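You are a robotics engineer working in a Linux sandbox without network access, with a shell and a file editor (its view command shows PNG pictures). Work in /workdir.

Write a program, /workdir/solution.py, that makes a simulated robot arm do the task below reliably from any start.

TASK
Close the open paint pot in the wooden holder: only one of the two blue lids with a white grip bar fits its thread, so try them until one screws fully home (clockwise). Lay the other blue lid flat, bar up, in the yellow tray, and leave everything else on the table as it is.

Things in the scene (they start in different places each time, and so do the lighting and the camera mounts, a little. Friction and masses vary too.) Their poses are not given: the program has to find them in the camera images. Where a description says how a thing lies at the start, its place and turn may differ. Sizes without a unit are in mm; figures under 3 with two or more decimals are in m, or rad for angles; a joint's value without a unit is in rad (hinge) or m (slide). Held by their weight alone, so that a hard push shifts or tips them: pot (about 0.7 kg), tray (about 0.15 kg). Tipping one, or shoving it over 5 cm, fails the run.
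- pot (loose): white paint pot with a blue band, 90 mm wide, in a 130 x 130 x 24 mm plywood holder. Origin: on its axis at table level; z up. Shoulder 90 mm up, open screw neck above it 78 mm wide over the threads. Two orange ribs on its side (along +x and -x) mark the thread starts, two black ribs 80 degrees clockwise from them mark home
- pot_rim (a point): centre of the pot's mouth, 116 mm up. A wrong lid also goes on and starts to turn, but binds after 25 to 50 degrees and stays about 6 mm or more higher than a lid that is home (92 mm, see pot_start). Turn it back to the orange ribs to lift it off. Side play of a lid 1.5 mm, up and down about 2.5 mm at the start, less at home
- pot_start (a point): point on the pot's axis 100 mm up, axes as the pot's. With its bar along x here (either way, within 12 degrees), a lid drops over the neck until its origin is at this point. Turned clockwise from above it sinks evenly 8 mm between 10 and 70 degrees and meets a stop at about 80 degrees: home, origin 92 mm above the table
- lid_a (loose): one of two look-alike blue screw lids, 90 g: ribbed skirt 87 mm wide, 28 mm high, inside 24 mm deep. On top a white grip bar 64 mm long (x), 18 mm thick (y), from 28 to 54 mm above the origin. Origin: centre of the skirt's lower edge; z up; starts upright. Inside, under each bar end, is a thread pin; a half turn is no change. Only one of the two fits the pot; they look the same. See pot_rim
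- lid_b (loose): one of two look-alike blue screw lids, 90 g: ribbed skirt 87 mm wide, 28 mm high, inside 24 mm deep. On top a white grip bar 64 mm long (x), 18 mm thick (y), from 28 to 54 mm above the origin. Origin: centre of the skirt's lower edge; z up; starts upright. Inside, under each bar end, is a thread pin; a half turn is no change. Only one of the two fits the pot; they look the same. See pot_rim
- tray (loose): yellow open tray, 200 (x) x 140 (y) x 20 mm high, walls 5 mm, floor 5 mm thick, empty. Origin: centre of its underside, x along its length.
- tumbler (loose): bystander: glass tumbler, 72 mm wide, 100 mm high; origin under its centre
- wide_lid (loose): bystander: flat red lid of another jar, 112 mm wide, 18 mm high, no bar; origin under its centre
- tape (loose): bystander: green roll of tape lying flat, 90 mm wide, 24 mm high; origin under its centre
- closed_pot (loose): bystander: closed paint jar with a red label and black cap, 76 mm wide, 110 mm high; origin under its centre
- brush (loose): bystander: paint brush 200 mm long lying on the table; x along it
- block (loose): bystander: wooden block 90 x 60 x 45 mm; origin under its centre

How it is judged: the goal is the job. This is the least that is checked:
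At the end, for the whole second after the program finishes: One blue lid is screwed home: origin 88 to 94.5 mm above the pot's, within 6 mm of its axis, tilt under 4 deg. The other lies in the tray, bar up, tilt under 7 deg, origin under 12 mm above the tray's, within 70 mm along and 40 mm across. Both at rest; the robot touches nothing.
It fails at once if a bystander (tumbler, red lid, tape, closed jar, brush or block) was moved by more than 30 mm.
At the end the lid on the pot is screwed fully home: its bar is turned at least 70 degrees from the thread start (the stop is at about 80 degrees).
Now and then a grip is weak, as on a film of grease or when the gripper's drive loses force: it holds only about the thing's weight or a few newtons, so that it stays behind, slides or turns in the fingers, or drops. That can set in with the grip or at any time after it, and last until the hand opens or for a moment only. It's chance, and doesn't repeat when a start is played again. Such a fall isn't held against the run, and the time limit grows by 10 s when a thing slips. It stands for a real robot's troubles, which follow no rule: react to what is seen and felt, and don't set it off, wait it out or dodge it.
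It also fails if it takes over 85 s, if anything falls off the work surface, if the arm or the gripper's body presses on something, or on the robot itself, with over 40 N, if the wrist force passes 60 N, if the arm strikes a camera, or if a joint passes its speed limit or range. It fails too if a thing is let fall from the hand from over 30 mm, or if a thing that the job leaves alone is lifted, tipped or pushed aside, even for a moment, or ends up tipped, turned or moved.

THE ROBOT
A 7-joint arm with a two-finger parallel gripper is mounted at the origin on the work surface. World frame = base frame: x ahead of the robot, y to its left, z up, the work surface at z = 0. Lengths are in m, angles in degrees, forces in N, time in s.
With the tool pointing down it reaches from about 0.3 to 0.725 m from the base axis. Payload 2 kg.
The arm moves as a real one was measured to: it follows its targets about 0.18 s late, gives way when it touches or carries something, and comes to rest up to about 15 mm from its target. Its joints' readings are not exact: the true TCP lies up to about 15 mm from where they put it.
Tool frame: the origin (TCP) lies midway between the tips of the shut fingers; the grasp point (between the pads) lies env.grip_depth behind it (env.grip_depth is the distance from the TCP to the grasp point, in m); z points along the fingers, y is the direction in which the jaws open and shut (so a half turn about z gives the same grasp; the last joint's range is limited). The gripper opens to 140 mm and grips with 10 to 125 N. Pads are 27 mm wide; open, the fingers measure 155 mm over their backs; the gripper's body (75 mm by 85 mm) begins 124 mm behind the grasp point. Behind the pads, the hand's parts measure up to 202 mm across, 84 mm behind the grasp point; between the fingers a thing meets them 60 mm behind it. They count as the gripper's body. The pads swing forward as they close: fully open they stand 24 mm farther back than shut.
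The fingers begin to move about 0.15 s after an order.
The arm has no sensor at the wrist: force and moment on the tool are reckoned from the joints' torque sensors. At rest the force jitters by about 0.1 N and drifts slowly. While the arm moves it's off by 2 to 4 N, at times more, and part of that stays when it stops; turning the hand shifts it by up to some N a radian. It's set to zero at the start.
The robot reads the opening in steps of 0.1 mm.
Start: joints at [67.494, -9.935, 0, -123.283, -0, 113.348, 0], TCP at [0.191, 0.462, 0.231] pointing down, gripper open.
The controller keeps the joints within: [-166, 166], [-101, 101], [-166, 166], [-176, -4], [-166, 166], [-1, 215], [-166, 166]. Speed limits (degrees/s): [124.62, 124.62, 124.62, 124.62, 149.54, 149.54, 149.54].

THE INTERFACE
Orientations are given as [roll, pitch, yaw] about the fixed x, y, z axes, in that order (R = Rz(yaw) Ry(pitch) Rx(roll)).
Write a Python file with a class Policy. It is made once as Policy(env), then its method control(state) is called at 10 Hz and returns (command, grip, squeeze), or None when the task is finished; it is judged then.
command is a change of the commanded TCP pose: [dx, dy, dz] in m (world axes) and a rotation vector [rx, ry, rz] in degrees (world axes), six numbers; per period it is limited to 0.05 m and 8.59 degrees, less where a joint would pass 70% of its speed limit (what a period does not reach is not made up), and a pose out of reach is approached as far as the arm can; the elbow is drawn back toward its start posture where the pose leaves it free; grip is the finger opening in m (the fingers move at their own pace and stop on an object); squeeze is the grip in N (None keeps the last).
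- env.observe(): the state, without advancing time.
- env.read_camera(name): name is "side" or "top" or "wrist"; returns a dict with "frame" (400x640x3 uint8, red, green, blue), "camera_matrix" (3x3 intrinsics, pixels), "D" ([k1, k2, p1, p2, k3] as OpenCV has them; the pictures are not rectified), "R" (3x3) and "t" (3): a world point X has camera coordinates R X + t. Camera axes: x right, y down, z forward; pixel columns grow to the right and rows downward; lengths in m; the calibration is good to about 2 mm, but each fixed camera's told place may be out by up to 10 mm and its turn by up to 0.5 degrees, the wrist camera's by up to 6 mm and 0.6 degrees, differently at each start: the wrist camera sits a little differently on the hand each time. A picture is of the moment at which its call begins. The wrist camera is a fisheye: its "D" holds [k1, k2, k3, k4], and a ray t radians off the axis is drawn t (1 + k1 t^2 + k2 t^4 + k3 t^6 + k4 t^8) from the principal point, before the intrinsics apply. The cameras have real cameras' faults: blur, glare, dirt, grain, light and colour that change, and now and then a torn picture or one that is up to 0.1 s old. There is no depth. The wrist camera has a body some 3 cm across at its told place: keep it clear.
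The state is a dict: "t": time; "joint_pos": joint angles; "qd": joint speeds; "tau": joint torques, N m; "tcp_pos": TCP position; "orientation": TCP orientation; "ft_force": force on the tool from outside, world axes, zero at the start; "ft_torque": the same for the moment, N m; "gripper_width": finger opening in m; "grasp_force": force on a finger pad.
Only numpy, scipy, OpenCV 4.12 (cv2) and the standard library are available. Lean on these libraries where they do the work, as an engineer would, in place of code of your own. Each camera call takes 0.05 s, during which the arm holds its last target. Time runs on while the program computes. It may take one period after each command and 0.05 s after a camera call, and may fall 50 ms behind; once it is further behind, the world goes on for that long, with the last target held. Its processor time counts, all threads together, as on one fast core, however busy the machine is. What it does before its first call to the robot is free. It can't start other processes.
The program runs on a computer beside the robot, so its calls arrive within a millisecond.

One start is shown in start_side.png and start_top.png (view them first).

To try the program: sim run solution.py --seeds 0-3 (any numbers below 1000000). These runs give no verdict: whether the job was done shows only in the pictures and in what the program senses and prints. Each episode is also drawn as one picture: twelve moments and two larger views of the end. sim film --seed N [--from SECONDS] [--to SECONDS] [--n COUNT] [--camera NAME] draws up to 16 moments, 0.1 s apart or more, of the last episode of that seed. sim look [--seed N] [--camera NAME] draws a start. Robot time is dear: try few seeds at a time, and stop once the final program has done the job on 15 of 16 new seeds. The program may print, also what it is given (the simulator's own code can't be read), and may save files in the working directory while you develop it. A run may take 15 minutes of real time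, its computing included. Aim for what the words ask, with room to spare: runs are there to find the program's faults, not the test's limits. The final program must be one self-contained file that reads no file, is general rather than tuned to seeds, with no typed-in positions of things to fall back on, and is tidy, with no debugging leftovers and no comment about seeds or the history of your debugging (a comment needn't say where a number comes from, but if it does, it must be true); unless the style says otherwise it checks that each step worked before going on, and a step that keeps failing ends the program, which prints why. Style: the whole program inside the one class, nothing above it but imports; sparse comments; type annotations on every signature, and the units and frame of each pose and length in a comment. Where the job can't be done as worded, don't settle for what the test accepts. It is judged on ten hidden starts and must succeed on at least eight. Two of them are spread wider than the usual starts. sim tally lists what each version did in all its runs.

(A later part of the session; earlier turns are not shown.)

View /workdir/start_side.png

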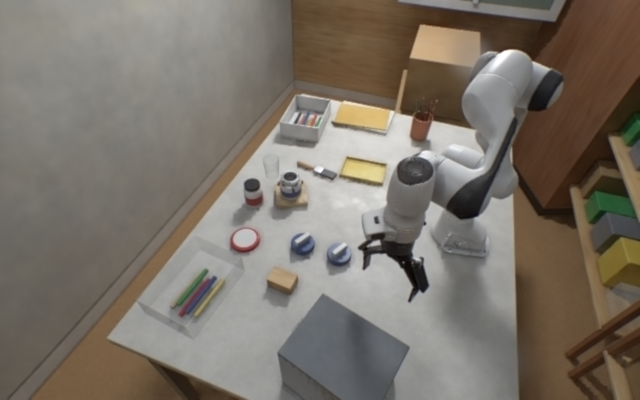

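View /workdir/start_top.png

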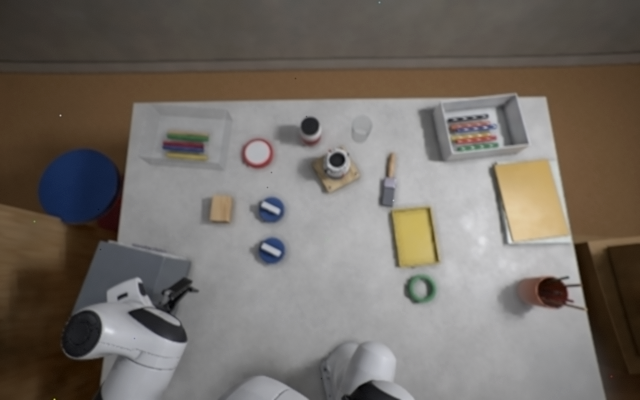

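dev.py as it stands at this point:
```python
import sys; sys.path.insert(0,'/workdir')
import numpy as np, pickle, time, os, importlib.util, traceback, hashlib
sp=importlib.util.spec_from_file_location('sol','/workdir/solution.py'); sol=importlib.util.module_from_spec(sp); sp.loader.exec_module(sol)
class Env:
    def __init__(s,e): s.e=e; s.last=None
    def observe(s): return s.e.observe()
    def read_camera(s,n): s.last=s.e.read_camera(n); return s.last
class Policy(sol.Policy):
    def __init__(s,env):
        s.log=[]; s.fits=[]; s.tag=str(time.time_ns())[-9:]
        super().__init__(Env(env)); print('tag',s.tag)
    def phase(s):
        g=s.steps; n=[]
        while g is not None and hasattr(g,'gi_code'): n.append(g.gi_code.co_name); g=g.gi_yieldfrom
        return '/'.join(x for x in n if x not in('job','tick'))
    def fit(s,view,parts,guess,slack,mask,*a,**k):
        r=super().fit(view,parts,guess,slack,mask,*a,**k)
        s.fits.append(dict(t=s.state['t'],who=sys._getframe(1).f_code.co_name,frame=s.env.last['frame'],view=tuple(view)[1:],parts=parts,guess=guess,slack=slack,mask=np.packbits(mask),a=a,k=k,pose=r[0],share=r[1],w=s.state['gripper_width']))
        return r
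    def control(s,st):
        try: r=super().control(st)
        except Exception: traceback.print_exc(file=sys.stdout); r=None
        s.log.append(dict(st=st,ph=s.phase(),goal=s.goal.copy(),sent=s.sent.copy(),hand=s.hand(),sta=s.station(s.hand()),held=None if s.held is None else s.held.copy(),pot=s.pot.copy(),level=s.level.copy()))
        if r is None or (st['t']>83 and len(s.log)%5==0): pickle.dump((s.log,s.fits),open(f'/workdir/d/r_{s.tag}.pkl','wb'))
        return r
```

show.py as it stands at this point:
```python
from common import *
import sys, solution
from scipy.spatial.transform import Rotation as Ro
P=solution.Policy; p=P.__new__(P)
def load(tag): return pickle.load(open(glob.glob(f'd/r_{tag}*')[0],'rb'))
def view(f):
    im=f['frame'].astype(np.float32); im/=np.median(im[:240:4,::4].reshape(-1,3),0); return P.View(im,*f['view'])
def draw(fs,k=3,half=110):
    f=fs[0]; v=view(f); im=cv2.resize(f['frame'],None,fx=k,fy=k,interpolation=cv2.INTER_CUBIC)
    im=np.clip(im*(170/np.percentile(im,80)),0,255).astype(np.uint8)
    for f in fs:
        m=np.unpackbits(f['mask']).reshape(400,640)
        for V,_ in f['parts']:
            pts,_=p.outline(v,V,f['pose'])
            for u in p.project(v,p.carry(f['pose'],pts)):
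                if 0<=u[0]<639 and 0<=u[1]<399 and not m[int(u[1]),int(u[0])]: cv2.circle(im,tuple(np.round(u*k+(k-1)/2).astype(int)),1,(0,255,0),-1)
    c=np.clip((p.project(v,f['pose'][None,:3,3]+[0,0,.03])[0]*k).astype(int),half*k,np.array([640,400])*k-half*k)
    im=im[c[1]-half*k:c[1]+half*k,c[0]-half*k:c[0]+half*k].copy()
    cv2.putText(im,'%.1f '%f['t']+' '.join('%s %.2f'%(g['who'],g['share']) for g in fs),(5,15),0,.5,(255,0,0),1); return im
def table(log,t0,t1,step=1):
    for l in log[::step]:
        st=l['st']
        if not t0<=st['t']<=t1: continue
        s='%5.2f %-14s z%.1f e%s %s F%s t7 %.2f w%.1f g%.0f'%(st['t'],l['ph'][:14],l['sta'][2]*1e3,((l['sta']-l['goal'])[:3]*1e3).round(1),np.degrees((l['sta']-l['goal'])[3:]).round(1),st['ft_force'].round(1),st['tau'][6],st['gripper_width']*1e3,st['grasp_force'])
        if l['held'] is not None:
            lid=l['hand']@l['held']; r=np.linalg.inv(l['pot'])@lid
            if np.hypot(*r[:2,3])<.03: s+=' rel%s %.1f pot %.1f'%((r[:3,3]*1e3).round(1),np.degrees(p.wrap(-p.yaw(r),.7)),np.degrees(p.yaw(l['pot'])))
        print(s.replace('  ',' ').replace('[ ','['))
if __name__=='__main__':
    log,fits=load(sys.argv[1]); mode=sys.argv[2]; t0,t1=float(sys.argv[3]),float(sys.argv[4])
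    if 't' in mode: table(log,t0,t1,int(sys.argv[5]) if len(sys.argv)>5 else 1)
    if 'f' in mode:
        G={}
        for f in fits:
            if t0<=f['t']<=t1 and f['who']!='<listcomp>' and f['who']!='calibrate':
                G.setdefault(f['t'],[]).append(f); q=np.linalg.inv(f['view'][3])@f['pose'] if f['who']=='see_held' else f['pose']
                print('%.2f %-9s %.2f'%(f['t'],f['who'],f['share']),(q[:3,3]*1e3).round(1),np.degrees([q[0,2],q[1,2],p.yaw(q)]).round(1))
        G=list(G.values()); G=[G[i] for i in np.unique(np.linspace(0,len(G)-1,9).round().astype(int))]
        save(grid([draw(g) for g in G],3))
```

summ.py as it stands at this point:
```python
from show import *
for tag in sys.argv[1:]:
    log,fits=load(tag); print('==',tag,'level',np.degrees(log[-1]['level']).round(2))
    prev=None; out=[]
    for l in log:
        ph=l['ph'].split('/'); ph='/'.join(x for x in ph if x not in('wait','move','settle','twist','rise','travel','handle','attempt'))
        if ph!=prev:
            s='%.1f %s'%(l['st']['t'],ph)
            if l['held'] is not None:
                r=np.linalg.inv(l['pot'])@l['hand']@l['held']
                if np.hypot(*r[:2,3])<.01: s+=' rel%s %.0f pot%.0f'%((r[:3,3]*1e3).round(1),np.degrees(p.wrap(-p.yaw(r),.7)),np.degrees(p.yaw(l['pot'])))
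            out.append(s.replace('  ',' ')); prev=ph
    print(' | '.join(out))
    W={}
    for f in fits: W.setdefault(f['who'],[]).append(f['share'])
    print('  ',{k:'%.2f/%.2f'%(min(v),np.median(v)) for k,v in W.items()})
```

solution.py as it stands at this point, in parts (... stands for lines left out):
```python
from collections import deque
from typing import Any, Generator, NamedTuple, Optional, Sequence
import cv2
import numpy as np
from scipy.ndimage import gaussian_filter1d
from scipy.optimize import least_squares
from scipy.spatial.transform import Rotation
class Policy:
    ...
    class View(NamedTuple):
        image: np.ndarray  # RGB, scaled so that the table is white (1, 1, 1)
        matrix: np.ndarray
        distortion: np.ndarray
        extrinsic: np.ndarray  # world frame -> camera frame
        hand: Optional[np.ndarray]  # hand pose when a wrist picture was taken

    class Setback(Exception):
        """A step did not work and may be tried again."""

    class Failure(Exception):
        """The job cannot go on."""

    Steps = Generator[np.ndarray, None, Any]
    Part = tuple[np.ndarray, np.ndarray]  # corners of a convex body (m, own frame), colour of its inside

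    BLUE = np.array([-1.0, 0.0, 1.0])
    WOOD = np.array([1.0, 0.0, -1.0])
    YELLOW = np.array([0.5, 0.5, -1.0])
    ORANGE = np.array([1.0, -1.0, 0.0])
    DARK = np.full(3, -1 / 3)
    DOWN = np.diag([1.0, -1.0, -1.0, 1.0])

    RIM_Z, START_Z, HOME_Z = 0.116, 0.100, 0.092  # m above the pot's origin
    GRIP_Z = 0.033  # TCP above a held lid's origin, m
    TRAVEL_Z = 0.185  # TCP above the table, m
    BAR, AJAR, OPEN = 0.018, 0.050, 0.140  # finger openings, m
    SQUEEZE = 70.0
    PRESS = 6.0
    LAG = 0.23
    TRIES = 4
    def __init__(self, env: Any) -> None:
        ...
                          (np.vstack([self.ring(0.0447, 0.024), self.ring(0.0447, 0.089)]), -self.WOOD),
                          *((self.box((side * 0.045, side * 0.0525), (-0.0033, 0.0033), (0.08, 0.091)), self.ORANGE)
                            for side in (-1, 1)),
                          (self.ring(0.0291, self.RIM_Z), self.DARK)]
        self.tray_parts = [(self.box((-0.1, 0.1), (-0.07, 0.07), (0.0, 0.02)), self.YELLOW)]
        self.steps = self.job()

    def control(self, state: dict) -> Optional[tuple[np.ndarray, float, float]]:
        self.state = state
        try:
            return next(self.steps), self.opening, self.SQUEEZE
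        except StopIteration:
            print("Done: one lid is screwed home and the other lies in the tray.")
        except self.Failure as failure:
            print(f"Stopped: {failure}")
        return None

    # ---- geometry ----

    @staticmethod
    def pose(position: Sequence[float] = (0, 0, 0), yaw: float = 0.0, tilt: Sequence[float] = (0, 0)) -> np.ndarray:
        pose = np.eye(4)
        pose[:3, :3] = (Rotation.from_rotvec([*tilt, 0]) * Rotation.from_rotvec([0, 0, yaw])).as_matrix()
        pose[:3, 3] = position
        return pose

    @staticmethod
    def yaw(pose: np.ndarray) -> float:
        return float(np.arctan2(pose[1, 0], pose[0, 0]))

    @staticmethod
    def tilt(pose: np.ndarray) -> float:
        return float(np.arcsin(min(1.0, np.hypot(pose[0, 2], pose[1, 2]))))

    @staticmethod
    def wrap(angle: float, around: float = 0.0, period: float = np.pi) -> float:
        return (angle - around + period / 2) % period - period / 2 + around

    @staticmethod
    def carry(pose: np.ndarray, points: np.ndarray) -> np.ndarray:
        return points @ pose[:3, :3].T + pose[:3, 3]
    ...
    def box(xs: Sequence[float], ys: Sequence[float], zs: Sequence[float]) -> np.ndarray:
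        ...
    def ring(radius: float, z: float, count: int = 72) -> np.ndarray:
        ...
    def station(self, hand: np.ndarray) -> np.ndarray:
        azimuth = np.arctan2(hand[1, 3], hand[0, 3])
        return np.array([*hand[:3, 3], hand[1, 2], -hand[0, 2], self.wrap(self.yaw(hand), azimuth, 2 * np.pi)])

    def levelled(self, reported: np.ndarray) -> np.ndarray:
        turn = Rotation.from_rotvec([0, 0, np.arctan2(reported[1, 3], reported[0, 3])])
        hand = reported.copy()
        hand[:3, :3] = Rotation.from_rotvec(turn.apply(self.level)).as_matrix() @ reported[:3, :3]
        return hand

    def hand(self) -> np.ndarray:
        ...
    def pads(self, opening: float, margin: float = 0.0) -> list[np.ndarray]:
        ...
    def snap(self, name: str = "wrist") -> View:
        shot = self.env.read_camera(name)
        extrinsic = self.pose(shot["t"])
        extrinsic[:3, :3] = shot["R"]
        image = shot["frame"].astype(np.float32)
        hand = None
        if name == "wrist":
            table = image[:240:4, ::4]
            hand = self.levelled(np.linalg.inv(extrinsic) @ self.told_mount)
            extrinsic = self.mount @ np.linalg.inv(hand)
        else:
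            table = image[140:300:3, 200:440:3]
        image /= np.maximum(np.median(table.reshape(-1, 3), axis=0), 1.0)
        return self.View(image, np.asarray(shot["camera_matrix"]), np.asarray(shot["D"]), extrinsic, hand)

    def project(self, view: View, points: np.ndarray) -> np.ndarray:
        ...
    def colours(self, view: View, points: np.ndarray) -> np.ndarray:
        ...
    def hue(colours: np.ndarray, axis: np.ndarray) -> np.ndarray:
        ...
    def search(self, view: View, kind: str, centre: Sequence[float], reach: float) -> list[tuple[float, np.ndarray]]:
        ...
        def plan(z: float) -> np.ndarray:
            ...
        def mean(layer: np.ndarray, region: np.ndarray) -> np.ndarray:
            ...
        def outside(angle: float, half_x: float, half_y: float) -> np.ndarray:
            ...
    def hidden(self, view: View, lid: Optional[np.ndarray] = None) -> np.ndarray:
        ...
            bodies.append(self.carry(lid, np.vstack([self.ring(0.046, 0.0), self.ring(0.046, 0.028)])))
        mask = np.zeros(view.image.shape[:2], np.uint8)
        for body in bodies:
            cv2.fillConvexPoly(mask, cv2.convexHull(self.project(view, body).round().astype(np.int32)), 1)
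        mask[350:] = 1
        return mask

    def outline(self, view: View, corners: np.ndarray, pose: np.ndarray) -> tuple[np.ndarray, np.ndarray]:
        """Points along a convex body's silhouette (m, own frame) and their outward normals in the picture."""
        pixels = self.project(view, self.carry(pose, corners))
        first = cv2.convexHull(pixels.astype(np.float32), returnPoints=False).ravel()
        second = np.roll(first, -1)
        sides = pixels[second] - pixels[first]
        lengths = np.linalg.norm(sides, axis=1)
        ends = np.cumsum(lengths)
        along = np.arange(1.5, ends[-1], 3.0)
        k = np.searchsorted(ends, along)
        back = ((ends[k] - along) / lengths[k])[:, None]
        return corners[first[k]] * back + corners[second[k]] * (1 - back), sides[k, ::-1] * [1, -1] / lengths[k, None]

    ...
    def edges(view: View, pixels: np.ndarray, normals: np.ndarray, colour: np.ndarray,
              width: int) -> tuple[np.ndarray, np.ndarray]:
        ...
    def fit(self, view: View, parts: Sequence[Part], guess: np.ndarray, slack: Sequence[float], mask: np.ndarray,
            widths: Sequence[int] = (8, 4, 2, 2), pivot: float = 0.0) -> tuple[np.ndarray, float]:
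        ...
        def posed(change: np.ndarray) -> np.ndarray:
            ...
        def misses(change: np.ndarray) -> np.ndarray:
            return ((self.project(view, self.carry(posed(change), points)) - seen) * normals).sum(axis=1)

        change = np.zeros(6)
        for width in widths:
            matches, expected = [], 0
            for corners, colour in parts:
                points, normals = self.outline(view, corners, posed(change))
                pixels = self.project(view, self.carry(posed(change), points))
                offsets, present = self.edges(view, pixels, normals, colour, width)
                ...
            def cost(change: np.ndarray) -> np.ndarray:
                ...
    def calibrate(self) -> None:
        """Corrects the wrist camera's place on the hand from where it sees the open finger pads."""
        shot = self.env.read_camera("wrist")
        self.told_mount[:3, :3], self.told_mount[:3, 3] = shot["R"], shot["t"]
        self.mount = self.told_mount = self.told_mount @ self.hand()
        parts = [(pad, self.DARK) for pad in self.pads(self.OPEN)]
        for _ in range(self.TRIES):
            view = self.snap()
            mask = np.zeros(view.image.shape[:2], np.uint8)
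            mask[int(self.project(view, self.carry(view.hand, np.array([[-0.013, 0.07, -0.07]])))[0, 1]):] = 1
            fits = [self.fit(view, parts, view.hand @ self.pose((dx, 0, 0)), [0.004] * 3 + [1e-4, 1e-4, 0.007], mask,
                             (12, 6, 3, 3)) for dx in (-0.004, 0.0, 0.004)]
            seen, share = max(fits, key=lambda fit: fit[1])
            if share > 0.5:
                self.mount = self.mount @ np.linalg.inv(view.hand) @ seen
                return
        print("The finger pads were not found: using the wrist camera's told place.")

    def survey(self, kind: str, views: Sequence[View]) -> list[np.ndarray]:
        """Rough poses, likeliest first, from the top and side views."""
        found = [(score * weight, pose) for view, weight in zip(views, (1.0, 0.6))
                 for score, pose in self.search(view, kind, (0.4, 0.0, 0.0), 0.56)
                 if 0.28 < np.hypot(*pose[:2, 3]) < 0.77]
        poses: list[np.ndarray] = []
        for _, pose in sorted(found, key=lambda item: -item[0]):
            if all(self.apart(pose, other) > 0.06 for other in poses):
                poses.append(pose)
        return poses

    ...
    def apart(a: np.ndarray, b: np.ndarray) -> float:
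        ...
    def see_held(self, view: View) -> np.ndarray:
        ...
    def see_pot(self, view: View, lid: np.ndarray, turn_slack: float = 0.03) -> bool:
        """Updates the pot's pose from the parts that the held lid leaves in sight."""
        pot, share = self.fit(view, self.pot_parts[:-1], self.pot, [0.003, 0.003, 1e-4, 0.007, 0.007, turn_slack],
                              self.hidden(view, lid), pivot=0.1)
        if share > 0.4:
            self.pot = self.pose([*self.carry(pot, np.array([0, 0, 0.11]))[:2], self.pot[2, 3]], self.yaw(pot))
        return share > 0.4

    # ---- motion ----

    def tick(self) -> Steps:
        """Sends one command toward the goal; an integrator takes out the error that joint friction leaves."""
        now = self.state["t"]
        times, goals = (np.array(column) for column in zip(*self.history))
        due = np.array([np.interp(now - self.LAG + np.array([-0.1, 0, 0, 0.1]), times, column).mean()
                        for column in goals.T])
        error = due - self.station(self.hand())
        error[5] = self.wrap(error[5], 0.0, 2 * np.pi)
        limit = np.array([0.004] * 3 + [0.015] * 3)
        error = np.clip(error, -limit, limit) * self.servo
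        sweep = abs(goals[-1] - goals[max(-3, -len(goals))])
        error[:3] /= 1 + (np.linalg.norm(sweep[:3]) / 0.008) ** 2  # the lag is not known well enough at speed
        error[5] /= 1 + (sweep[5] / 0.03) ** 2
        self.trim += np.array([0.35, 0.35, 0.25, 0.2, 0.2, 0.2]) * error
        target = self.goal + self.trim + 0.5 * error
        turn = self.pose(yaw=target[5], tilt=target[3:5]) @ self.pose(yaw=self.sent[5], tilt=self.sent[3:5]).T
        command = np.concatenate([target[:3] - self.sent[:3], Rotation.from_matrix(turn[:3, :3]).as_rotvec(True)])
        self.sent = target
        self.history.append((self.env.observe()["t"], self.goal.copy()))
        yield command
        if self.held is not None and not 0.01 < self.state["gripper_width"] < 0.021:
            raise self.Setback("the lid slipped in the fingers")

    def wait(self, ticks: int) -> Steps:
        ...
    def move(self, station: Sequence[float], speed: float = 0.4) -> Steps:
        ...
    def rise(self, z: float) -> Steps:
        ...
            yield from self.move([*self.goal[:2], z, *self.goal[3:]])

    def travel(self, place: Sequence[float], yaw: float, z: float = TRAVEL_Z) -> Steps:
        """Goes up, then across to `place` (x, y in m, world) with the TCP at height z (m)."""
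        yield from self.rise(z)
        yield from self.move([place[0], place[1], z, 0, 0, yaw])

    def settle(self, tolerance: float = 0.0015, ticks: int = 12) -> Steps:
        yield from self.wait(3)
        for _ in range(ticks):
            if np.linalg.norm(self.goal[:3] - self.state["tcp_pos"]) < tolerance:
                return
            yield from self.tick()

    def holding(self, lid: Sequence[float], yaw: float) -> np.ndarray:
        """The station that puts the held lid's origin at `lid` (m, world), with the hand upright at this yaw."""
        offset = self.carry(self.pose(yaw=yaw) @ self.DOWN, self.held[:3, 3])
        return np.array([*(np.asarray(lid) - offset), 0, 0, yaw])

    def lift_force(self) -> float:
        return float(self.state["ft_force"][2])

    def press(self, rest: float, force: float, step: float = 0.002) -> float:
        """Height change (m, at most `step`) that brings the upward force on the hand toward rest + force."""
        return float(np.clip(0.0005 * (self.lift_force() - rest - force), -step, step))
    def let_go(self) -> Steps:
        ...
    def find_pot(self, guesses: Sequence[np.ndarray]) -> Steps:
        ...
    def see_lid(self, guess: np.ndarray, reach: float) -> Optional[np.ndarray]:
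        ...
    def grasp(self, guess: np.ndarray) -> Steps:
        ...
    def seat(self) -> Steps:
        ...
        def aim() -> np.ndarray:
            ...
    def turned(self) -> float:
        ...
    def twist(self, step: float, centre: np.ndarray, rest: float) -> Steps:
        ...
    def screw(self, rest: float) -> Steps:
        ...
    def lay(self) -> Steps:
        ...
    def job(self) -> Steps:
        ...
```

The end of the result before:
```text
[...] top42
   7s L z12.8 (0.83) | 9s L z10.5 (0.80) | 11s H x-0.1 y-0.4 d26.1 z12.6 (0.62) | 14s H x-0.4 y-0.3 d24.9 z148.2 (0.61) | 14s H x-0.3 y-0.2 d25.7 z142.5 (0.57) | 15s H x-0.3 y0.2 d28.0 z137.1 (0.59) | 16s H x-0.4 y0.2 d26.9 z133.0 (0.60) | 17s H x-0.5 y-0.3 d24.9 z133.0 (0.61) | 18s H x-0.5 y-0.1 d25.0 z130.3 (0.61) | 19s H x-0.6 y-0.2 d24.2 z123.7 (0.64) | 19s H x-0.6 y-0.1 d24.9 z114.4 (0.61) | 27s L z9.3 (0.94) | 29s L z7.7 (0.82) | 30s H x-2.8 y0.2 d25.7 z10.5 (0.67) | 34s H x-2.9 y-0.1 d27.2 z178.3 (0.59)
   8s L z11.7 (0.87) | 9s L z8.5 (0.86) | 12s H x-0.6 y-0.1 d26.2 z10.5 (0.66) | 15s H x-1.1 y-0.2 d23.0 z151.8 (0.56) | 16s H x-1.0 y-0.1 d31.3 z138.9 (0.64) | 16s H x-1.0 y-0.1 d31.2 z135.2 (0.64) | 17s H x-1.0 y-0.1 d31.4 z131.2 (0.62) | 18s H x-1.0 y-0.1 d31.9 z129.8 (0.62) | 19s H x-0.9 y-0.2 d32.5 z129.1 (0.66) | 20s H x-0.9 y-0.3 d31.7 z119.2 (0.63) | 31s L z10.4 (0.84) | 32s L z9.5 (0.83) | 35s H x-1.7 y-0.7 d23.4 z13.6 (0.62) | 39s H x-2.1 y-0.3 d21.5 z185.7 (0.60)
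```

```bash
cd /workdir; cat > v11.py <<'E'
from show import *
pp=P.__new__(P)
for tag,z in (('404232387',.0063),('394555756',.0068)):
    log,fits=load(tag)
    fs=[f for f in fits if f['who']=='find_pot']+[f for f in fits if f['who']=='see_pot'][3::11]
    for f in fs:
        v=view(f); m=np.unpackbits(f['mask']).reshape(400,640); g=f['pose'].copy()
        if f['who']=='find_pot':
            c=-v.extrinsic[:3,:3].T@v.extrinsic[:3,3]; g[:3,3]+=(c-g[:3,3])*(z-g[2,3])/(c[2]-g[2,3])
        g[2,3]=z; out=[]
        sz=np.array([.0645,.0447,.0291])
        for it in range(4):
            parts=[(p.box((-sz[0],sz[0]),(-sz[0],sz[0]),(0,.024)),P.WOOD),(np.vstack([p.ring(sz[1],.024),p.ring(sz[1],.089)]),-P.WOOD)]+f['parts'][2:4]
            if f['who']=='find_pot': parts.append((p.ring(sz[2],.116),P.DARK))
            q,sh=p.fit(v,parts,g,[.003,.003,1e-5,.007,.007,.03],m,(4,2,2),pivot=.1)
            for k,pi in enumerate((0,1,4)):
                if pi>=len(parts): continue
                pts,n=p.outline(v,parts[pi][0],q); px=p.project(v,p.carry(q,pts)); o,ok=p.edges(v,px,n,parts[pi][1],2)
                ok&=m[px[:,1].astype(int),px[:,0].astype(int)]==0
                sz[k]+=np.median(o[ok])*.00075
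        print('%.1f'%f['t'],f['who'],(sz*1e3).round(2),'%.2f'%sh,np.degrees(q[:2,2]).round(2))
E
python3 v11.py
```

```text
5.1 find_pot [63.98 44.   28.71] 0.60 [-1.04  1.14]
14.8 see_pot [63.72 43.15 29.1 ] 0.60 [-0.15  0.78]
16.4 see_pot [64.05 43.35 29.1 ] 0.59 [-0.12  0.63]
18.1 see_pot [63.64 43.95 29.1 ] 0.63 [-0.21  0.9 ]
19.8 see_pot [63.3  44.61 29.1 ] 0.63 [-0.49  0.55]
21.5 see_pot [63.61 43.56 29.1 ] 0.61 [0.49 0.06]
23.1 see_pot [64.78 45.01 29.1 ] 0.63 [-0.2  -0.29]
5.6 find_pot [63.61 44.29 28.71] 0.70 [-1.21  1.51]
15.8 see_pot [63.68 41.58 29.1 ] 0.84 [0.38 0.46]
17.5 see_pot [63.74 43.9  29.1 ] 0.77 [0.14 0.75]
19.1 see_pot [63.67 41.81 29.1 ] 0.80 [0.25 0.63]
20.9 see_pot [64.2  41.92 29.1 ] 0.75 [0.12 0.27]
22.5 see_pot [64.31 44.83 29.1 ] 0.70 [-0.09  0.  ]
24.2 see_pot [64.76 44.73 29.1 ] 0.65 [-0.54  0.69]
```

```bash
cd /workdir; sed -i 's/np.vstack(\[p.ring(sz\[1\],.024),p.ring(sz\[1\],.089)\])/p.ring(sz[1],.089)/; s/sz=np.array(\[.0645,.0447,.0291\])/sz=np.array([.0638,.044,.0287])/; s/(4,2,2),pivot/(2,2,2),pivot/' v11.py; python3 v11.py; sed -i 's/range(4):/range(1):/' v11.py; python3 v11.py
```

```text
5.1 find_pot [63.44 43.99 28.76] 0.59 [-0.59  1.09]
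14.8 see_pot [63.32 43.13 28.7 ] 0.70 [-0.12  1.07]
5.1 find_pot [63.59 43.99 28.73] 0.60 [-0.69  1.08]
14.8 see_pot [63.52 43.57 28.7 ] 0.59 [-0.04  1.  ]
16.4 see_pot [63.5  43.46 28.7 ] 0.69 [-0.26  1.06]
18.1 see_pot [63.56 43.5  28.7 ] 0.65 [-0.14  1.07]
19.8 see_pot [63.41   nan 28.7 ] 0.62 [-0.78  0.14]
21.5 see_pot [63.7  nan 28.7] 0.76 [0.52 0.16]
23.1 see_pot [63.75   nan 28.7 ] 0.66 [ 0.16 -0.21]
5.6 find_pot [63.69 44.19 28.71] 0.63 [-1.19  1.52]
15.8 see_pot [63.68   nan 28.7 ] 0.83 [0.36 0.47]
17.5 see_pot [63.77 44.51 28.7 ] 0.72 [0.  0.8]
19.1 see_pot [63.68   nan 28.7 ] 0.87 [0.24 0.62]
20.9 see_pot [63.73   nan 28.7 ] 0.75 [0.35 0.23]
22.5 see_pot [63.84   nan 28.7 ] 0.73 [-0.06 -0.28]
24.2 see_pot [63.8  44.36 28.7 ] 0.72 [0.4  0.72]
numpy/_core/fromnumeric.py:3860: RuntimeWarning: Mean of empty slice.
  return _methods._mean(a, axis=axis, dtype=dtype,
numpy/_core/_methods.py:144: RuntimeWarning: invalid value encountered in scalar divide
  ret = ret.dtype.type(ret / rcount)
Traceback (most recent call last):
  File "/workdir/v11.py", line 15, in <module>
    q,sh=p.fit(v,parts,g,[.003,.003,1e-5,.007,.007,.03],m,(2,2,2),pivot=.1)
         ~~~~~^^^^^^^^^^^^^^^^^^^^^^^^^^^^^^^^^^^^^^^^^^^^^^^^^^^^^^^^^^^^^
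  File "/workdir/solution.py", line 301, in fit
    points, normals = self.outline(view, corners, posed(change))
                      ~~~~~~~~~~~~^^^^^^^^^^^^^^^^^^^^^^^^^^^^^^
  File "/workdir/solution.py", line 254, in outline
    along = np.arange(1.5, ends[-1], 3.0)
ValueError: arange: cannot compute length
numpy/_core/fromnumeric.py:3860: RuntimeWarning: Mean of empty slice.
  return _methods._mean(a, axis=axis, dtype=dtype,
numpy/_core/_methods.py:144: RuntimeWarning: invalid value encountered in scalar divide
  ret = ret.dtype.type(ret / rcount)
```

```bash
cd /workdir; python3 - <<'E'
s=open('solution.py').read()
def rep(a,b):
    global s
    assert s.count(a)==1,a
    s=s.replace(a,b)
def cut(a,b,new):
    global s
    i=s.index(a); j=s.index(b,i) if b else len(s); s=s[:i]+new+s[j:]
rep('''    class Setback(Exception):''','''    class Part(NamedTuple):
        corners: np.ndarray  # of a convex body, m, in the frame of the thing it belongs to
        colour: np.ndarray  # RGB direction in which it differs from what lies around it
        ribs: int = 0  # ribs around its z axis; the outline is taken between them

    class Setback(Exception):''')
cut("    Part = tuple","\n    BLUE","")
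cut("    RIM_Z, START_Z","    def control(",'''    RIM_Z = 0.116  # pot's mouth above its origin, m
    ON_Z = 0.108  # a lid whose origin is lower than this above the pot's has dropped over the neck, m
    HOME_TURN = np.radians(76)  # least turn from the thread start that counts as home
    GRIP_Z = 0.033  # TCP above a lid's origin when it is grasped, m
    TRAVEL_Z = 0.185  # TCP above the table on the way with an empty hand, m
    AJAR, PEEK, OPEN = 0.050, 0.080, 0.140  # finger openings, m
    SQUEEZE, PRESS = 70.0, 5.0  # N
    LAG = 0.23  # of the arm behind its commands, s
    TRIES = 4

    def __init__(self, env: Any) -> None:
        self.env = env
        self.state = env.observe()
        self.level = np.zeros(3)  # corrects the hand's reported tilt: rotation vector, axes turned with the arm
        self.told_mount = np.eye(4)  # tool frame -> wrist camera frame, as told
        self.mount = np.eye(4)  # the same, corrected
        self.start = self.station(self.hand())
        self.goal = self.start.copy()  # station where the hand should be
        self.sent = self.start.copy()  # station last commanded
        self.trim = np.zeros(6)  # added to the goal to make up for friction and sag
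        self.servo = np.ones(6)  # how strongly each coordinate of the trim is adapted
        self.history = deque([(self.state["t"], self.goal.copy())], maxlen=10)
        self.opening = self.OPEN
        self.held: Optional[np.ndarray] = None  # pose of the held lid, tool frame
        self.rest = 0.0  # upward force that the hand reports when it touches nothing, N
        self.pot = np.eye(4)
        self.trays: list[np.ndarray] = []  # likely poses of the tray, best first
        self.shift = np.zeros(3)  # from where the fixed cameras see a thing to where the arm finds it, m, world

        # Outlines as they appear in the wrist camera, where dark things look slightly smaller than they are.
        self.lid_parts = [self.Part(self.ring(0.0432, 0.0277), self.BLUE, 30),
                          self.Part(self.box((-0.0316, 0.0316), (-0.0087, 0.0087), (0.028, 0.054)), -self.BLUE)]
        self.pot_parts = [self.Part(self.box((-0.0637, 0.0637), (-0.0637, 0.0637), (0.0, 0.024)), self.WOOD),
                          self.Part(np.vstack([self.ring(0.0441, 0.024), self.ring(0.0441, 0.089)]), -self.WOOD),
                          self.Part(self.box((0.0445, 0.052), (-0.0033, 0.0033), (0.08, 0.091)), self.ORANGE),
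                          self.Part(self.box((-0.052, -0.0445), (-0.0033, 0.0033), (0.08, 0.091)), self.ORANGE)]
        self.mouth = self.Part(self.ring(0.0287, self.RIM_Z), self.DARK)
        self.tray_parts = [self.Part(self.box((-0.0995, 0.0995), (-0.0695, 0.0695), (0.0, 0.02)), self.YELLOW)]
        self.steps = self.job()

''')
rep('''    @staticmethod
    def apart(a: np.ndarray, b: np.ndarray) -> float:
        return float(np.hypot(*(a[:2, 3] - b[:2, 3])))

''','')
rep('''    @staticmethod
    def wrap(''','''    @staticmethod
    def azimuth(pose: np.ndarray) -> float:
        return float(np.arctan2(pose[1, 3], pose[0, 3]))

    @staticmethod
    def apart(a: np.ndarray, b: np.ndarray) -> float:
        return float(np.hypot(*(a[:2, 3] - b[:2, 3])))

    @staticmethod
    def wrap(''')
rep('''        azimuth = np.arctan2(hand[1, 3], hand[0, 3])
        return np.array([*hand[:3, 3], hand[1, 2], -hand[0, 2], self.wrap(self.yaw(hand), azimuth, 2 * np.pi)])
''','''        yaw = self.wrap(self.yaw(hand), self.azimuth(hand), 2 * np.pi)
        return np.array([*hand[:3, 3], hand[1, 2], -hand[0, 2], yaw])
''')
rep("np.arctan2(reported[1, 3], reported[0, 3])","self.azimuth(reported)")
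rep('''        image /= np.maximum(np.median(table.reshape(-1, 3), axis=0), 1.0)
''','''        table = table.reshape(-1, 3)
        grey = table.max(axis=1) < 1.7 * table.min(axis=1)
        image /= np.maximum(np.median(table[grey] if grey.mean() > 0.3 else table, axis=0), 1.0)
''')
rep('''    def outline(self, view: View, corners: np.ndarray, pose: np.ndarray) -> tuple[np.ndarray, np.ndarray]:
        """Points along a convex body's silhouette (m, own frame) and their outward normals in the picture."""
        pixels = self.project(view, self.carry(pose, corners))
''','''    def outline(self, view: View, part: Part, pose: np.ndarray) -> tuple[np.ndarray, np.ndarray]:
        """Points along a part's silhouette (m, own frame) and their outward normals in the picture."""
        pixels = self.project(view, self.carry(pose, part.corners))
''')
rep("along = np.arange(1.5, ends[-1], 3.0)","along = np.arange(0.5, ends[-1], 1.5 if part.ribs else 3.0)")
rep('''        return corners[first[k]] * back + corners[second[k]] * (1 - back), sides[k, ::-1] * [1, -1] / lengths[k, None]
''','''        points = part.corners[first[k]] * back + part.corners[second[k]] * (1 - back)
        normals = sides[k, ::-1] * [1, -1] / lengths[k, None]
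        smooth = (np.cos(part.ribs * np.arctan2(points[:, 1], points[:, 0])) < -0.1) | (part.ribs == 0)
        return points[smooth], normals[smooth]
''')
rep('''            for corners, colour in parts:
                points, normals = self.outline(view, corners, posed(change))''','''            for part in parts:
                points, normals = self.outline(view, part, posed(change))''')
rep("normals, colour, width)","normals, part.colour, width)")
rep("parts = [(pad, self.DARK)","parts = [self.Part(pad, self.DARK)")
cut("    def survey(","    # ---- motion",'''    def survey(self, kind: str, views: Sequence[View], count: int) -> list[np.ndarray]:
        """Rough poses within the arm's reach, likeliest first; the later views fill in if `count` are not clear."""
        found: list[tuple[float, np.ndarray]] = []
        for view in views:
            for score, pose in self.search(view, kind, (0.4, 0.0, 0.0), 0.52):
                if 0.28 < np.hypot(*pose[:2, 3]) < 0.77 and all(self.apart(pose, old) > 0.06 for _, old in found):
                    found.append((score, pose))
            if sum(score > 0.4 for score, _ in found) >= count:
                break
        return [self.pose(self.shift) @ pose for _, pose in sorted(found, key=lambda item: -item[0])]

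    def see_lid(self, view: View, guess: np.ndarray, reach: float) -> Optional[np.ndarray]:
        """Pose of a loose lid within `reach` (m) of the guess."""
        for _, rough in self.search(view, "lid", guess[:3, 3], reach)[:1]:
            mask = self.hidden(view)
            lid, share = self.fit(view, self.lid_parts, rough, [0.005, 0.005, 0.015, 0.1, 0.1, 0.1], mask,
                                  (10, 6, 4, 2, 2), pivot=0.028)
            if self.tilt(lid) < np.radians(6):
                lid, share = self.fit(view, self.lid_parts, self.pose(lid[:3, 3], self.yaw(lid)),
                                      [0.003, 0.003, 0.005, 1e-4, 1e-4, 0.05], mask, (4, 2, 2))
            if share > 0.45 and self.tilt(lid) < np.radians(30):
                return lid
        return None

    def see_held(self, view: View) -> np.ndarray:
        """Updates the held lid's pose in the hand and returns its pose in the world."""
        square = self.pose(self.held[:3, 3]) @ self.DOWN
        lid, share = self.fit(view, self.lid_parts, view.hand @ square, [0.003, 0.001, 0.005, 0.002, 0.002, 0.02],
                              self.hidden(view), (8, 4, 2), pivot=0.04)
        if share > 0.35:
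            self.held = np.linalg.inv(view.hand) @ lid
        return view.hand @ self.held

    def see_pot(self, view: View, lid: np.ndarray, weight: float = 1.0) -> bool:
        """Updates the pot's pose from the parts that a lid on or above it leaves in sight."""
        mask = self.hidden(view, lid)
        for widths in ((6, 3, 2), (18, 10, 5, 2)):
            pot, share = self.fit(view, self.pot_parts, self.pot, [0.005, 0.005, 1e-4, 0.005, 0.005, 0.1], mask,
                                  widths, pivot=0.1)
            if share > 0.4:
                self.pot = self.pose(self.pot[:3, 3], self.yaw(pot))
                self.pot[:2, 3] += weight * (self.carry(pot, np.array([0, 0, 0.11])) - self.pot[:3, 3])[:2]
                return True
        return False

    def see_tray(self, view: View, lid: np.ndarray) -> bool:
        """Updates the pose of the likeliest tray from the outline that a lid in or above it leaves in sight."""
        mask = self.hidden(view, lid)
        for rough in [self.trays[0]] + [pose for _, pose in self.search(view, "tray", self.trays[0][:3, 3], 0.06)]:
            tray, share = self.fit(view, self.tray_parts, rough, [0.01, 0.01, 0.002, 0.003, 0.003, 0.1], mask,
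                                   (16, 8, 4, 2))
            if share > 0.45:
                self.trays[0] = self.pose(tray[:3, 3], self.yaw(tray))
                return True
        return False

    def turned(self, lid: np.ndarray) -> float:
        """How far a lid's bar stands clockwise from the thread start, rad."""
        return self.wrap(self.yaw(self.pot) - self.yaw(lid), np.radians(40))

    def height(self, lid: np.ndarray) -> float:
        """Of a lid's origin above the table, m."""
        return float(lid[2, 3] - self.pot[2, 3])

    def on_pot(self, lid: np.ndarray) -> bool:
        return self.apart(lid, self.pot) < 0.006 and self.height(lid) < self.ON_Z and self.tilt(lid) < 0.1

    def in_tray(self, lid: np.ndarray) -> bool:
        place = self.carry(np.linalg.inv(self.trays[0]), lid[:3, 3])
        return bool((abs(place) < [0.055, 0.028, 0.018]).all()) and self.tilt(lid) < 0.1

''')
rep('''        self.trim += np.array([0.35, 0.35, 0.25, 0.2, 0.2, 0.2]) * error
        target = self.goal + self.trim + 0.5 * error
''','''        outward = self.goal[:2] / np.linalg.norm(self.goal[:2])
        error[:2] += 1.5 * (error[:2] @ outward) * outward  # the arm sticks most when it stretches or folds
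        self.trim = np.clip(self.trim + 0.22 * error, -20 * limit, 20 * limit)
        target = self.goal + self.trim + 0.4 * error
''')
cut("        if self.held is not None and not","    def wait(",'''        if self.held is not None and self.state["gripper_width"] < 0.008:
            raise self.Setback("the lid slipped out of the fingers")

''')
cut("    def rise(","    def settle(",'''    def rise(self, height: float, speed: float = 0.4) -> Steps:
        """Goes straight up until the TCP is at least this high above the table (m)."""
        z = self.pot[2, 3] + height
        if self.goal[2] < z - 0.002:
            yield from self.move([*self.goal[:2], z, *self.goal[3:]], speed)

    def travel(self, place: np.ndarray, yaw: float, height: float) -> Steps:
        """Goes up, then across to above a pose, with the TCP `height` (m) above the table."""
        speed = 0.4 if self.held is None else 0.3
        yield from self.rise(height, speed)
        yield from self.move([*place[:2, 3], self.pot[2, 3] + height, 0, 0, yaw], speed)

    def bar_yaw(self, thing: np.ndarray, least: float = -2.1, most: float = 2.1) -> float:
        """The hand yaw along a thing's x axis that is the shortest turn away, within limits about the azimuth."""
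        azimuth = self.azimuth(thing)
        wanted = np.clip(self.goal[5], azimuth + least + np.pi / 2, azimuth + most - np.pi / 2)
        return self.wrap(self.yaw(thing), wanted)

    def easy_yaw(self, place: np.ndarray) -> float:
        """The nearest hand yaw that keeps the last joint well within its range above a pose."""
        return float(np.clip(self.goal[5], self.azimuth(place) - 1.7, self.azimuth(place) + 1.7))

''')
cut("    def settle(","    def holding(",'''    def settle(self, tolerance: float) -> Steps:
        yield from self.wait(3)
        for _ in range(10):
            if np.linalg.norm(self.goal[:3] - self.state["tcp_pos"]) < tolerance:
                return
            yield from self.tick()

''')
cut("    def lift_force(",None,'''    def held_pose(self) -> np.ndarray:
        return self.hand() @ self.held

    def load(self) -> float:
        """Upward push on the hand, N."""
        return float(self.state["ft_force"][2] - self.rest)

    def press(self, force: float, step: float = 0.002) -> float:
        """Height change (m, at most `step`) that brings the upward push on the hand toward `force`."""
        return float(np.clip(0.0005 * (self.load() - force), -step, step))

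    def rebase(self) -> None:
        """Makes the present station the goal, without changing the command."""
        self.goal = self.station(self.hand())
        self.trim = self.sent - self.goal
        self.history = deque([(self.state["t"], self.goal.copy())], maxlen=10)
        self.servo[:] = 1

    def unload(self) -> Steps:
        """Stops pressing down, so that the hand neither sinks when it opens nor lags when it rises."""
        self.rebase()
        self.trim[2] = max(self.trim[2], min(self.trim[2] + 0.002 * self.load() + 0.002, 0.0))
        yield from self.wait(2)

    # ---- the job ----

    def find_pot(self, guesses: Sequence[np.ndarray]) -> Steps:
        """Measures the open pot from above; its axis also shows how the hand is really tilted."""
        marks = self.box((-0.05, -0.048, 0.048, 0.05), (-0.001, 0.001), (0.09,))
        for guess in guesses[:self.TRIES]:
            yield from self.travel(guess, self.azimuth(guess), 0.2)
            yield from self.wait(4)
            for _ in range(self.TRIES):
                view = self.snap()
                for _, rough in self.search(view, "pot", guess[:3, 3], 0.06)[:1]:
                    pot, share = self.fit(view, [*self.pot_parts[:2], self.mouth], rough,
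                                          [0.01] * 3 + [0.02, 0.02, 0.1], self.hidden(view), (10, 6, 4, 2, 2), 0.09)
                    choices = [pot, pot @ self.pose(yaw=np.pi / 2)]
                    ribs = self.colours(view, np.array([self.carry(choice, marks) for choice in choices]))
                    orange = self.hue(ribs, self.ORANGE).mean(axis=1)
                    if share > 0.45 and np.ptp(orange) > 0.06 and self.tilt(pot) < 0.07:
                        lean = Rotation.from_rotvec(np.cross(pot[:3, 2], [0, 0, 1]))
                        self.level = Rotation.from_rotvec([0, 0, -self.azimuth(guess)]).apply(lean.as_rotvec())
                        tcp = view.hand[:3, 3]
                        self.pot = self.pose(tcp + lean.apply(pot[:3, 3] - tcp), self.yaw(choices[orange.argmax()]))
                        self.shift = self.pot[:3, 3] - guess[:3, 3]
                        return
                yield from self.wait(2)
        raise self.Failure("the open pot was not found")

    def look_at(self, guess: np.ndarray) -> Steps:
        """Goes above a supposed lid and returns its pose, or None."""
        self.opening = self.PEEK
        yield from self.travel(guess, self.bar_yaw(guess), max(self.TRAVEL_Z, self.height(guess) + 0.1))
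        for _ in range(3):
            yield from self.wait(2)
            view = self.snap()
            lid = self.see_lid(view, guess, 0.045)
            if lid is not None:
                if self.apart(lid, self.pot) < 0.04:
                    self.see_pot(view, lid)
                elif self.apart(lid, self.trays[0]) < 0.1:
                    self.see_tray(view, lid)
                return lid
        return None

    def locate(self, guess: np.ndarray, other: np.ndarray) -> Steps:
        """Finds a lid, other than the one at `other`: where expected, else nearby, else anywhere on the table."""
        def check(leads: Sequence[np.ndarray]) -> Policy.Steps:
            for lead in [lead for lead in leads if self.apart(lead, other) > 0.06
                         and 0.28 < np.hypot(*lead[:2, 3]) < 0.76][:2]:
                seen = yield from self.look_at(lead)
                if seen is not None and self.apart(seen, other) > 0.05:
                    return seen
            return None

        lid = yield from check([guess])
        if lid is None:
            self.opening = self.OPEN
            yield from self.rise(0.3)
            yield from self.wait(2)
            view = self.snap()
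            nearby = self.search(view, "lid", [*self.goal[:2], self.pot[2, 3]], 0.3)
            nearby += self.search(view, "lid", self.pot[:3, 3] + [0, 0, self.ON_Z], 0.03)
            lid = yield from check([pose for score, pose in sorted(nearby, key=lambda item: -item[0]) if score > 0.25])
        if lid is None:
            yield from self.rise(self.start[2])
            yield from self.move(self.start)
            lid = yield from check(self.survey("lid", [self.snap("top"), self.snap("side")], 3))
        if lid is None:
            raise self.Failure("a lid is not to be found lying bar up within reach")
        return lid

    def grasp(self, lid: np.ndarray) -> Steps:
        """Takes a lid by its bar, from above it."""
        def above(distance: float) -> np.ndarray:
            place = self.carry(lid, np.array([0, 0, distance]))
            return np.array([*place, -lid[1, 2], lid[0, 2], self.wrap(self.yaw(lid), yaw)])

        yaw = self.bar_yaw(lid, *((-0.9 - self.turned(lid), 2.4 - self.turned(lid)) if self.on_pot(lid) else ()))
        yield from self.move(above(0.075))
        yield from self.wait(4)
        closer = self.see_lid(self.snap(), lid, 0.02)
        if closer is not None:
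            lid = closer
        self.opening = self.AJAR
        yield from self.move(above(self.GRIP_Z), 0.1)
        self.rest = float(self.state["ft_force"][2])
        yield from self.settle(0.0022)
        self.opening = 0.0
        yield from self.wait(5)
        if not 0.01 < self.state["gripper_width"] < 0.021 or self.state["grasp_force"] < self.SQUEEZE / 2:
            raise self.Setback("the fingers did not close firmly on the bar")
        held = np.linalg.inv(self.hand()) @ lid
        self.held = self.pose((held[0, 3], 0, held[2, 3])) @ self.DOWN
        self.see_held(self.snap())

    def let_go(self) -> Steps:
        """Releases the supported lid and returns its pose."""
        lid = self.held_pose()
        yield from self.unload()
        self.held = None
        self.opening = self.AJAR
        yield from self.wait(4)
        return lid

    def seat(self) -> Steps:
        """Lowers the held lid over the neck at the thread start, steering by the wrist camera."""
        def aim(weight: float) -> np.ndarray:
            view = self.snap()
            self.see_pot(view, self.see_held(view), weight)
            return self.holding(self.pot[:3, 3] + [0, 0, 0.134], self.wrap(self.yaw(self.pot), yaw))

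        yaw = self.bar_yaw(self.pot, -0.9, 2.4)
        yield from self.travel(self.pot, yaw, 0.145 + self.held[2, 3])
        yield from self.wait(3)
        yield from self.move(aim(1.0))
        yield from self.wait(2)
        self.servo[2] = 0
        free, stuck = [self.state["ft_force"][2]], 0
        for _ in range(65):
            height = self.height(self.held_pose())
            if height > self.RIM_Z + 0.007 and len(free) < 8:
                free.append(self.state["ft_force"][2])
            self.rest = float(np.median(free))
            touching = self.load() > 2.5
            if touching and height < self.ON_Z - 0.002:
                return
            z = self.goal[2] + self.press(4.0, 0.002)
            self.goal = aim(0.5)
            self.goal[2] = z
            stuck = stuck + 1 if height > self.ON_Z and (touching or stuck) else 0
            if stuck > 4:  # resting on the rim: circle ever wider
                self.goal[:2] += min(0.0003 * stuck, 0.007) * np.array([np.cos(0.7 * stuck), np.sin(0.7 * stuck)])
            yield from self.tick()
        raise self.Setback("the lid did not drop over the neck")

    def twist(self, step: float, centre: np.ndarray) -> Steps:
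        """Turns the held lid anticlockwise by `step` about `centre` (m, world), pressing lightly.

        Returns how far the lid is then seen to stand from the thread start.
        """
        self.servo[:] = [0.3, 0.3, 0, 0, 0, 0]
        z = self.goal[2] + self.press(self.PRESS) + 0.005 * step
        self.goal = self.holding(centre, self.goal[5] + step)
        self.goal[2] = z
        for _ in range(2 * self.TRIES):
            yield from self.tick()
            if self.state["gripper_width"] > 0.021:
                raise self.Setback("the lid turned in the fingers")
            view = self.snap()
            lid = self.see_held(view)
            if self.see_pot(view, lid):
                return self.turned(lid)
        raise self.Setback("the pot was lost from sight")

    def screw(self) -> Steps:
        """Turns the seated lid clockwise until it only takes the pot along; returns the angle reached."""
        centre = self.held_pose()[:3, 3]
        angles: list[float] = []
        while len(angles) < 45 and self.goal[5] - self.azimuth(self.pot) > -2.65:
            near_home = bool(angles) and angles[-1] > np.radians(68)
            angles.append((yield from self.twist(np.radians(-2 if near_home else -3.5), centre)))
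            span = 2 if near_home else 3
            if len(angles) > span + 2 and angles[-1] - angles[-1 - span] < np.radians(0.7 * span):
                break
        yield from self.twist(self.station(self.hand())[5] - self.goal[5], centre)
        return (yield from self.twist(0.0, centre))

    def unscrew(self) -> Steps:
        """Turns the held lid back to the thread start and lifts it clear of the neck."""
        centre = self.held_pose()[:3, 3]
        for _ in range(35):
            ahead = self.goal[5] - self.station(self.hand())[5]
            left = self.turned(self.held_pose())
            if abs(left) < np.radians(3):
                break
            yield from self.twist(np.clip(left - ahead + np.radians(1), -0.07, 0.07), centre)
        else:
            raise self.Setback("the lid did not turn back")
        yield from self.unload()
        self.servo[2] = 0
        for _ in range(30):
            if self.height(self.held_pose()) > self.RIM_Z + 0.004:
                self.rebase()
                return
            if self.load() < -7.5:
                raise self.Setback("the lid caught in the thread")
            self.goal[2] += 0.003
            yield from self.tick()
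        raise self.Setback("the lid did not come off")

    def set_down(self, place: np.ndarray) -> Steps:
        """Lowers the held lid onto the surface at a pose, releases it there and returns its pose."""
        yield from self.move(self.holding(place[:3, 3] + [0, 0, 0.018], self.goal[5]), 0.2)
        yield from self.wait(2)
        self.rest = float(self.state["ft_force"][2])
        self.servo[2] = 0
        for _ in range(20):
            if self.load() > 3.5:
                break
            self.goal[2] -= 0.0025
            yield from self.tick()
        return (yield from self.let_go())

    def carry_to(self, place: np.ndarray, closed: bool) -> Steps:
        """Carries the held lid to above a pose, clear of the pot, which is taller once it is closed."""
        yield from self.travel(place, self.easy_yaw(place), (0.175 if closed else 0.145) + self.held[2, 3])

    def lay_in_tray(self, closed: bool) -> Steps:
        while self.trays:
            yield from self.carry_to(self.trays[0], closed)
            for _ in range(self.TRIES):
                yield from self.wait(2)
                view = self.snap()
                if self.see_tray(view, self.see_held(view)):
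                    return (yield from self.set_down(self.trays[0] @ self.pose((0, 0, 0.005))))
            self.trays.pop(0)
        raise self.Failure("the tray was not found")

    def recover(self, lid: np.ndarray, spot: np.ndarray, closed: bool) -> Steps:
        """Empties the hand after a setback and returns where the lid probably is. `spot` is a free place."""
        self.rebase()
        if self.held is not None and self.state["gripper_width"] > 0.008:
            try:
                if self.on_pot(self.held_pose()):
                    return (yield from self.let_go())
                yield from self.carry_to(spot, closed)
                return (yield from self.set_down(spot))
            except self.Setback:
                self.rebase()
        if self.held is not None:
            lid = self.held_pose()
            lid[2, 3] = self.pot[2, 3] + (self.ON_Z if self.apart(lid, self.pot) < 0.03 else 0.0)
            self.held = None
        self.opening = self.AJAR
        yield from self.wait(3)
        return lid

    def handle(self, lid: np.ndarray, other: np.ndarray, closed: bool, must_fit: bool) -> Steps:
        """Gets one lid home or, if it binds or the pot is closed, into the tray; returns its final pose."""
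        spot = self.pose(lid[:3, 3])
        spare, setbacks = closed, 0
        for _ in range(2 * self.TRIES):
            lid = yield from self.locate(lid, other)
            if self.in_tray(lid) if spare else self.on_pot(lid) and self.turned(lid) > self.HOME_TURN:
                return lid
            try:
                yield from self.grasp(lid)
                seated = self.on_pot(lid)
                if not spare:
                    if not seated:
                        yield from self.seat()
                    seated = True
                    angle = yield from self.screw()
                    if angle > self.HOME_TURN:
                        lid = yield from self.let_go()
                        continue
                    if must_fit or not np.radians(18) < angle < np.radians(60):
                        yield from self.unscrew()
                        raise self.Setback(f"the lid jammed after {np.degrees(angle):.0f} degrees")
                    print(f"This lid binds after {np.degrees(angle):.0f} degrees: it is the wrong one.")
                    spare = True
                if seated:
                    yield from self.unscrew()
                lid = yield from self.lay_in_tray(closed)
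            except self.Setback as setback:
                print(f"Setback: {setback}.")
                lid = yield from self.recover(lid, spot, closed)
                setbacks += 1
                if setbacks == self.TRIES:
                    raise self.Failure(f"{setback} (setback {setbacks} with this lid)")
        raise self.Failure("a lid keeps ending up in the wrong place")

    def job(self) -> Steps:
        self.calibrate()
        views = [self.snap("top"), self.snap("side")]
        yield from self.find_pot(self.survey("pot", views, 1))
        self.trays = self.survey("tray", views, 1)
        lids = self.survey("lid", views, 2)
        if len(lids) < 2 or not self.trays:
            raise self.Failure("the fixed cameras do not show two lids and a tray")
        first = yield from self.handle(lids[0], lids[1], closed=False, must_fit=False)
        closed = self.on_pot(first)
        yield from self.handle(lids[1], first, closed=closed, must_fit=not closed)
''')
open('solution.py','w').write(s)
d=open('dev.py').read()
d=d.replace("pickle.dump((s.log,s.fits),open(f'/workdir/d/r_{s.tag}.pkl','wb'))","s.dump()").replace("parts=parts,","parts=[tuple(x) for x in parts],").replace("len(s.log)%5==0","not hasattr(s,'dumped')")
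d+='''    def dump(s):
        s.dumped=1; b=pickle.dumps((s.log,s.fits))
        for k in range(0,len(b),50000000): open(f'/workdir/d/r_{s.tag}.{k//50000000:02d}','wb').write(b[k:k+50000000])
'''
open('dev.py','w').write(d)
d=open('show.py').read()
d=d.replace("pickle.load(open(glob.glob(f'd/r_{tag}*')[0],'rb'))","pickle.loads(b''.join(open(f,'rb').read() for f in sorted(glob.glob(f'd/r_{tag}*'))))").replace("for V,_ in f['parts']:","for V in f['parts']:").replace("p.outline(v,V,","p.outline(v,P.Part(*V),")
open('show.py','w').write(d)
E
sed -i "s/'handle','attempt'/'handle','check','locate','carry_to','unload'/" summ.py
cat > go.sh <<'E'
sim run ${2:-dev.py} --seeds $1 > out.txt; grep -v drawn out.txt; python3 summ.py $(grep -o 'tag [0-9]*' out.txt | cut -c5-)
E
df -h . | tail -1; bash go.sh 6-9
```

```text
/dev/vda        252G  2.5G   79G   4% /
seed 6: ran (49.55 s, 1.0 s of it while the program computed)
  peaks (forces smoothed over 0.04 s; joint_speed as a share of its limit): {'wrist_N': 7.98, 'joint_speed': 0.52}
  printed:
    tag 520692903
    This lid binds after 36 degrees: it is the wrong one.
    Done: one lid is screwed home and the other lies in the tray.
seed 7: ran (48.92 s, 0.87 s of it while the program computed)
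  peaks (forces smoothed over 0.04 s; joint_speed as a share of its limit): {'wrist_N': 7.87, 'joint_speed': 0.48}
  printed:
    tag 532726752
    This lid binds after 35 degrees: it is the wrong one.
    Done: one lid is screwed home and the other lies in the tray.
seed 8: ran (35.53 s, 0.88 s of it while the program computed)
  peaks (forces smoothed over 0.04 s; joint_speed as a share of its limit): {'wrist_N': 6.39, 'joint_speed': 0.44}
  printed:
    tag 569566976
    Done: one lid is screwed home and the other lies in the tray.
seed 9: ran (36.54 s, 0.74 s of it while the program computed)
  peaks (forces smoothed over 0.04 s; joint_speed as a share of its limit): {'wrist_N': 6.11, 'joint_speed': 0.26}
  printed:
    tag 520142426
    Done: one lid is screwed home and the other lies in the tray.
4 run
== 520692903 level [1.71 0.92 0.  ]
0.0 find_pot | 3.2 look_at | 5.2 grasp | 8.0 seat | 14.7 screw rel[ 0.1 -1.5 97.4] -0 pot170 | 17.1 unscrew rel[-0.7 0.9 96.1] 36 pot160 | 21.8 lay_in_tray rel[ 0.8 -1.3 120.7] 1 pot-162 | 23.5 lay_in_tray/set_down | 26.2 lay_in_tray/set_down/let_go | 26.8 look_at | 30.6 grasp | 34.1 seat | 41.9 screw rel[-0.4 0. 98. ] -0 pot-162 | 46.4 let_go rel[-0.1 2.6 90.9] 80 pot-169 | 47.0 look_at | 47.9 
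   {'calibrate': '1.00/1.00', 'find_pot': '0.65/0.65', 'see_lid': '0.62/0.66', 'see_held': '0.36/0.57', 'see_pot': '0.41/0.57', 'see_tray': '0.94/0.96'}
== 532726752 level [1.54 1.47 0.  ]
0.0 find_pot | 2.8 look_at | 4.8 grasp | 7.9 seat | 14.5 screw rel[-0. -0.1 97.9] -0 pot169 | 17.0 unscrew rel[-1.4 1.9 97.9] 35 pot157 | 20.5 lay_in_tray rel[ -2.3 -0.8 122. ] 1 pot169 | 23.4 lay_in_tray/set_down | 26.0 lay_in_tray/set_down/let_go | 26.6 look_at | 30.9 grasp | 33.9 seat | 41.4 screw rel[-0.1 0.1 98.1] -0 pot169 | 45.8 let_go rel[-1.  1.6 92.8] 80 pot164 | 46.5 look_at | 47.4 
   {'calibrate': '1.00/1.00', 'find_pot': '0.72/0.72', 'see_lid': '0.67/0.83', 'see_held': '0.58/0.71', 'see_pot': '0.43/0.65', 'see_tray': '0.86/0.88'}
== 569566976 level [0.02 1.05 0.  ]
0.0 find_pot | 2.8 look_at | 4.8 grasp | 7.9 seat | 15.4 screw rel[-0.2 0.2 95.9] 1 pot35 | 19.9 let_go rel[ 0.5 -1.4 89.3] 80 pot30 | 20.5 look_at | 22.9 grasp | 25.8 lay_in_tray | 29.5 lay_in_tray/set_down | 32.2 lay_in_tray/set_down/let_go | 32.8 look_at | 34.0 
   {'calibrate': '1.00/1.00', 'find_pot': '0.65/0.65', 'see_lid': '0.75/0.83', 'see_held': '0.58/0.67', 'see_pot': '0.48/0.58', 'see_tray': '0.94/0.95'}
== 520142426 level [1.25 0.99 0.  ]
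0.0 find_pot | 3.1 look_at | 5.0 grasp | 8.1 seat | 14.8 screw rel[-0.4 -0. 97.1] 0 pot167 | 19.2 let_go rel[ 0.1 3.1 91.3] 81 pot161 | 19.9 look_at | 22.6 grasp | 26.2 lay_in_tray | 30.7 lay_in_tray/set_down | 33.1 lay_in_tray/set_down/let_go | 33.8 look_at | 35.0 
   {'calibrate': '0.93/0.93', 'find_pot': '0.66/0.66', 'see_lid': '0.66/0.77', 'see_held': '0.46/0.67', 'see_pot': '0.59/0.69', 'see_tray': '0.92/0.92'}
```

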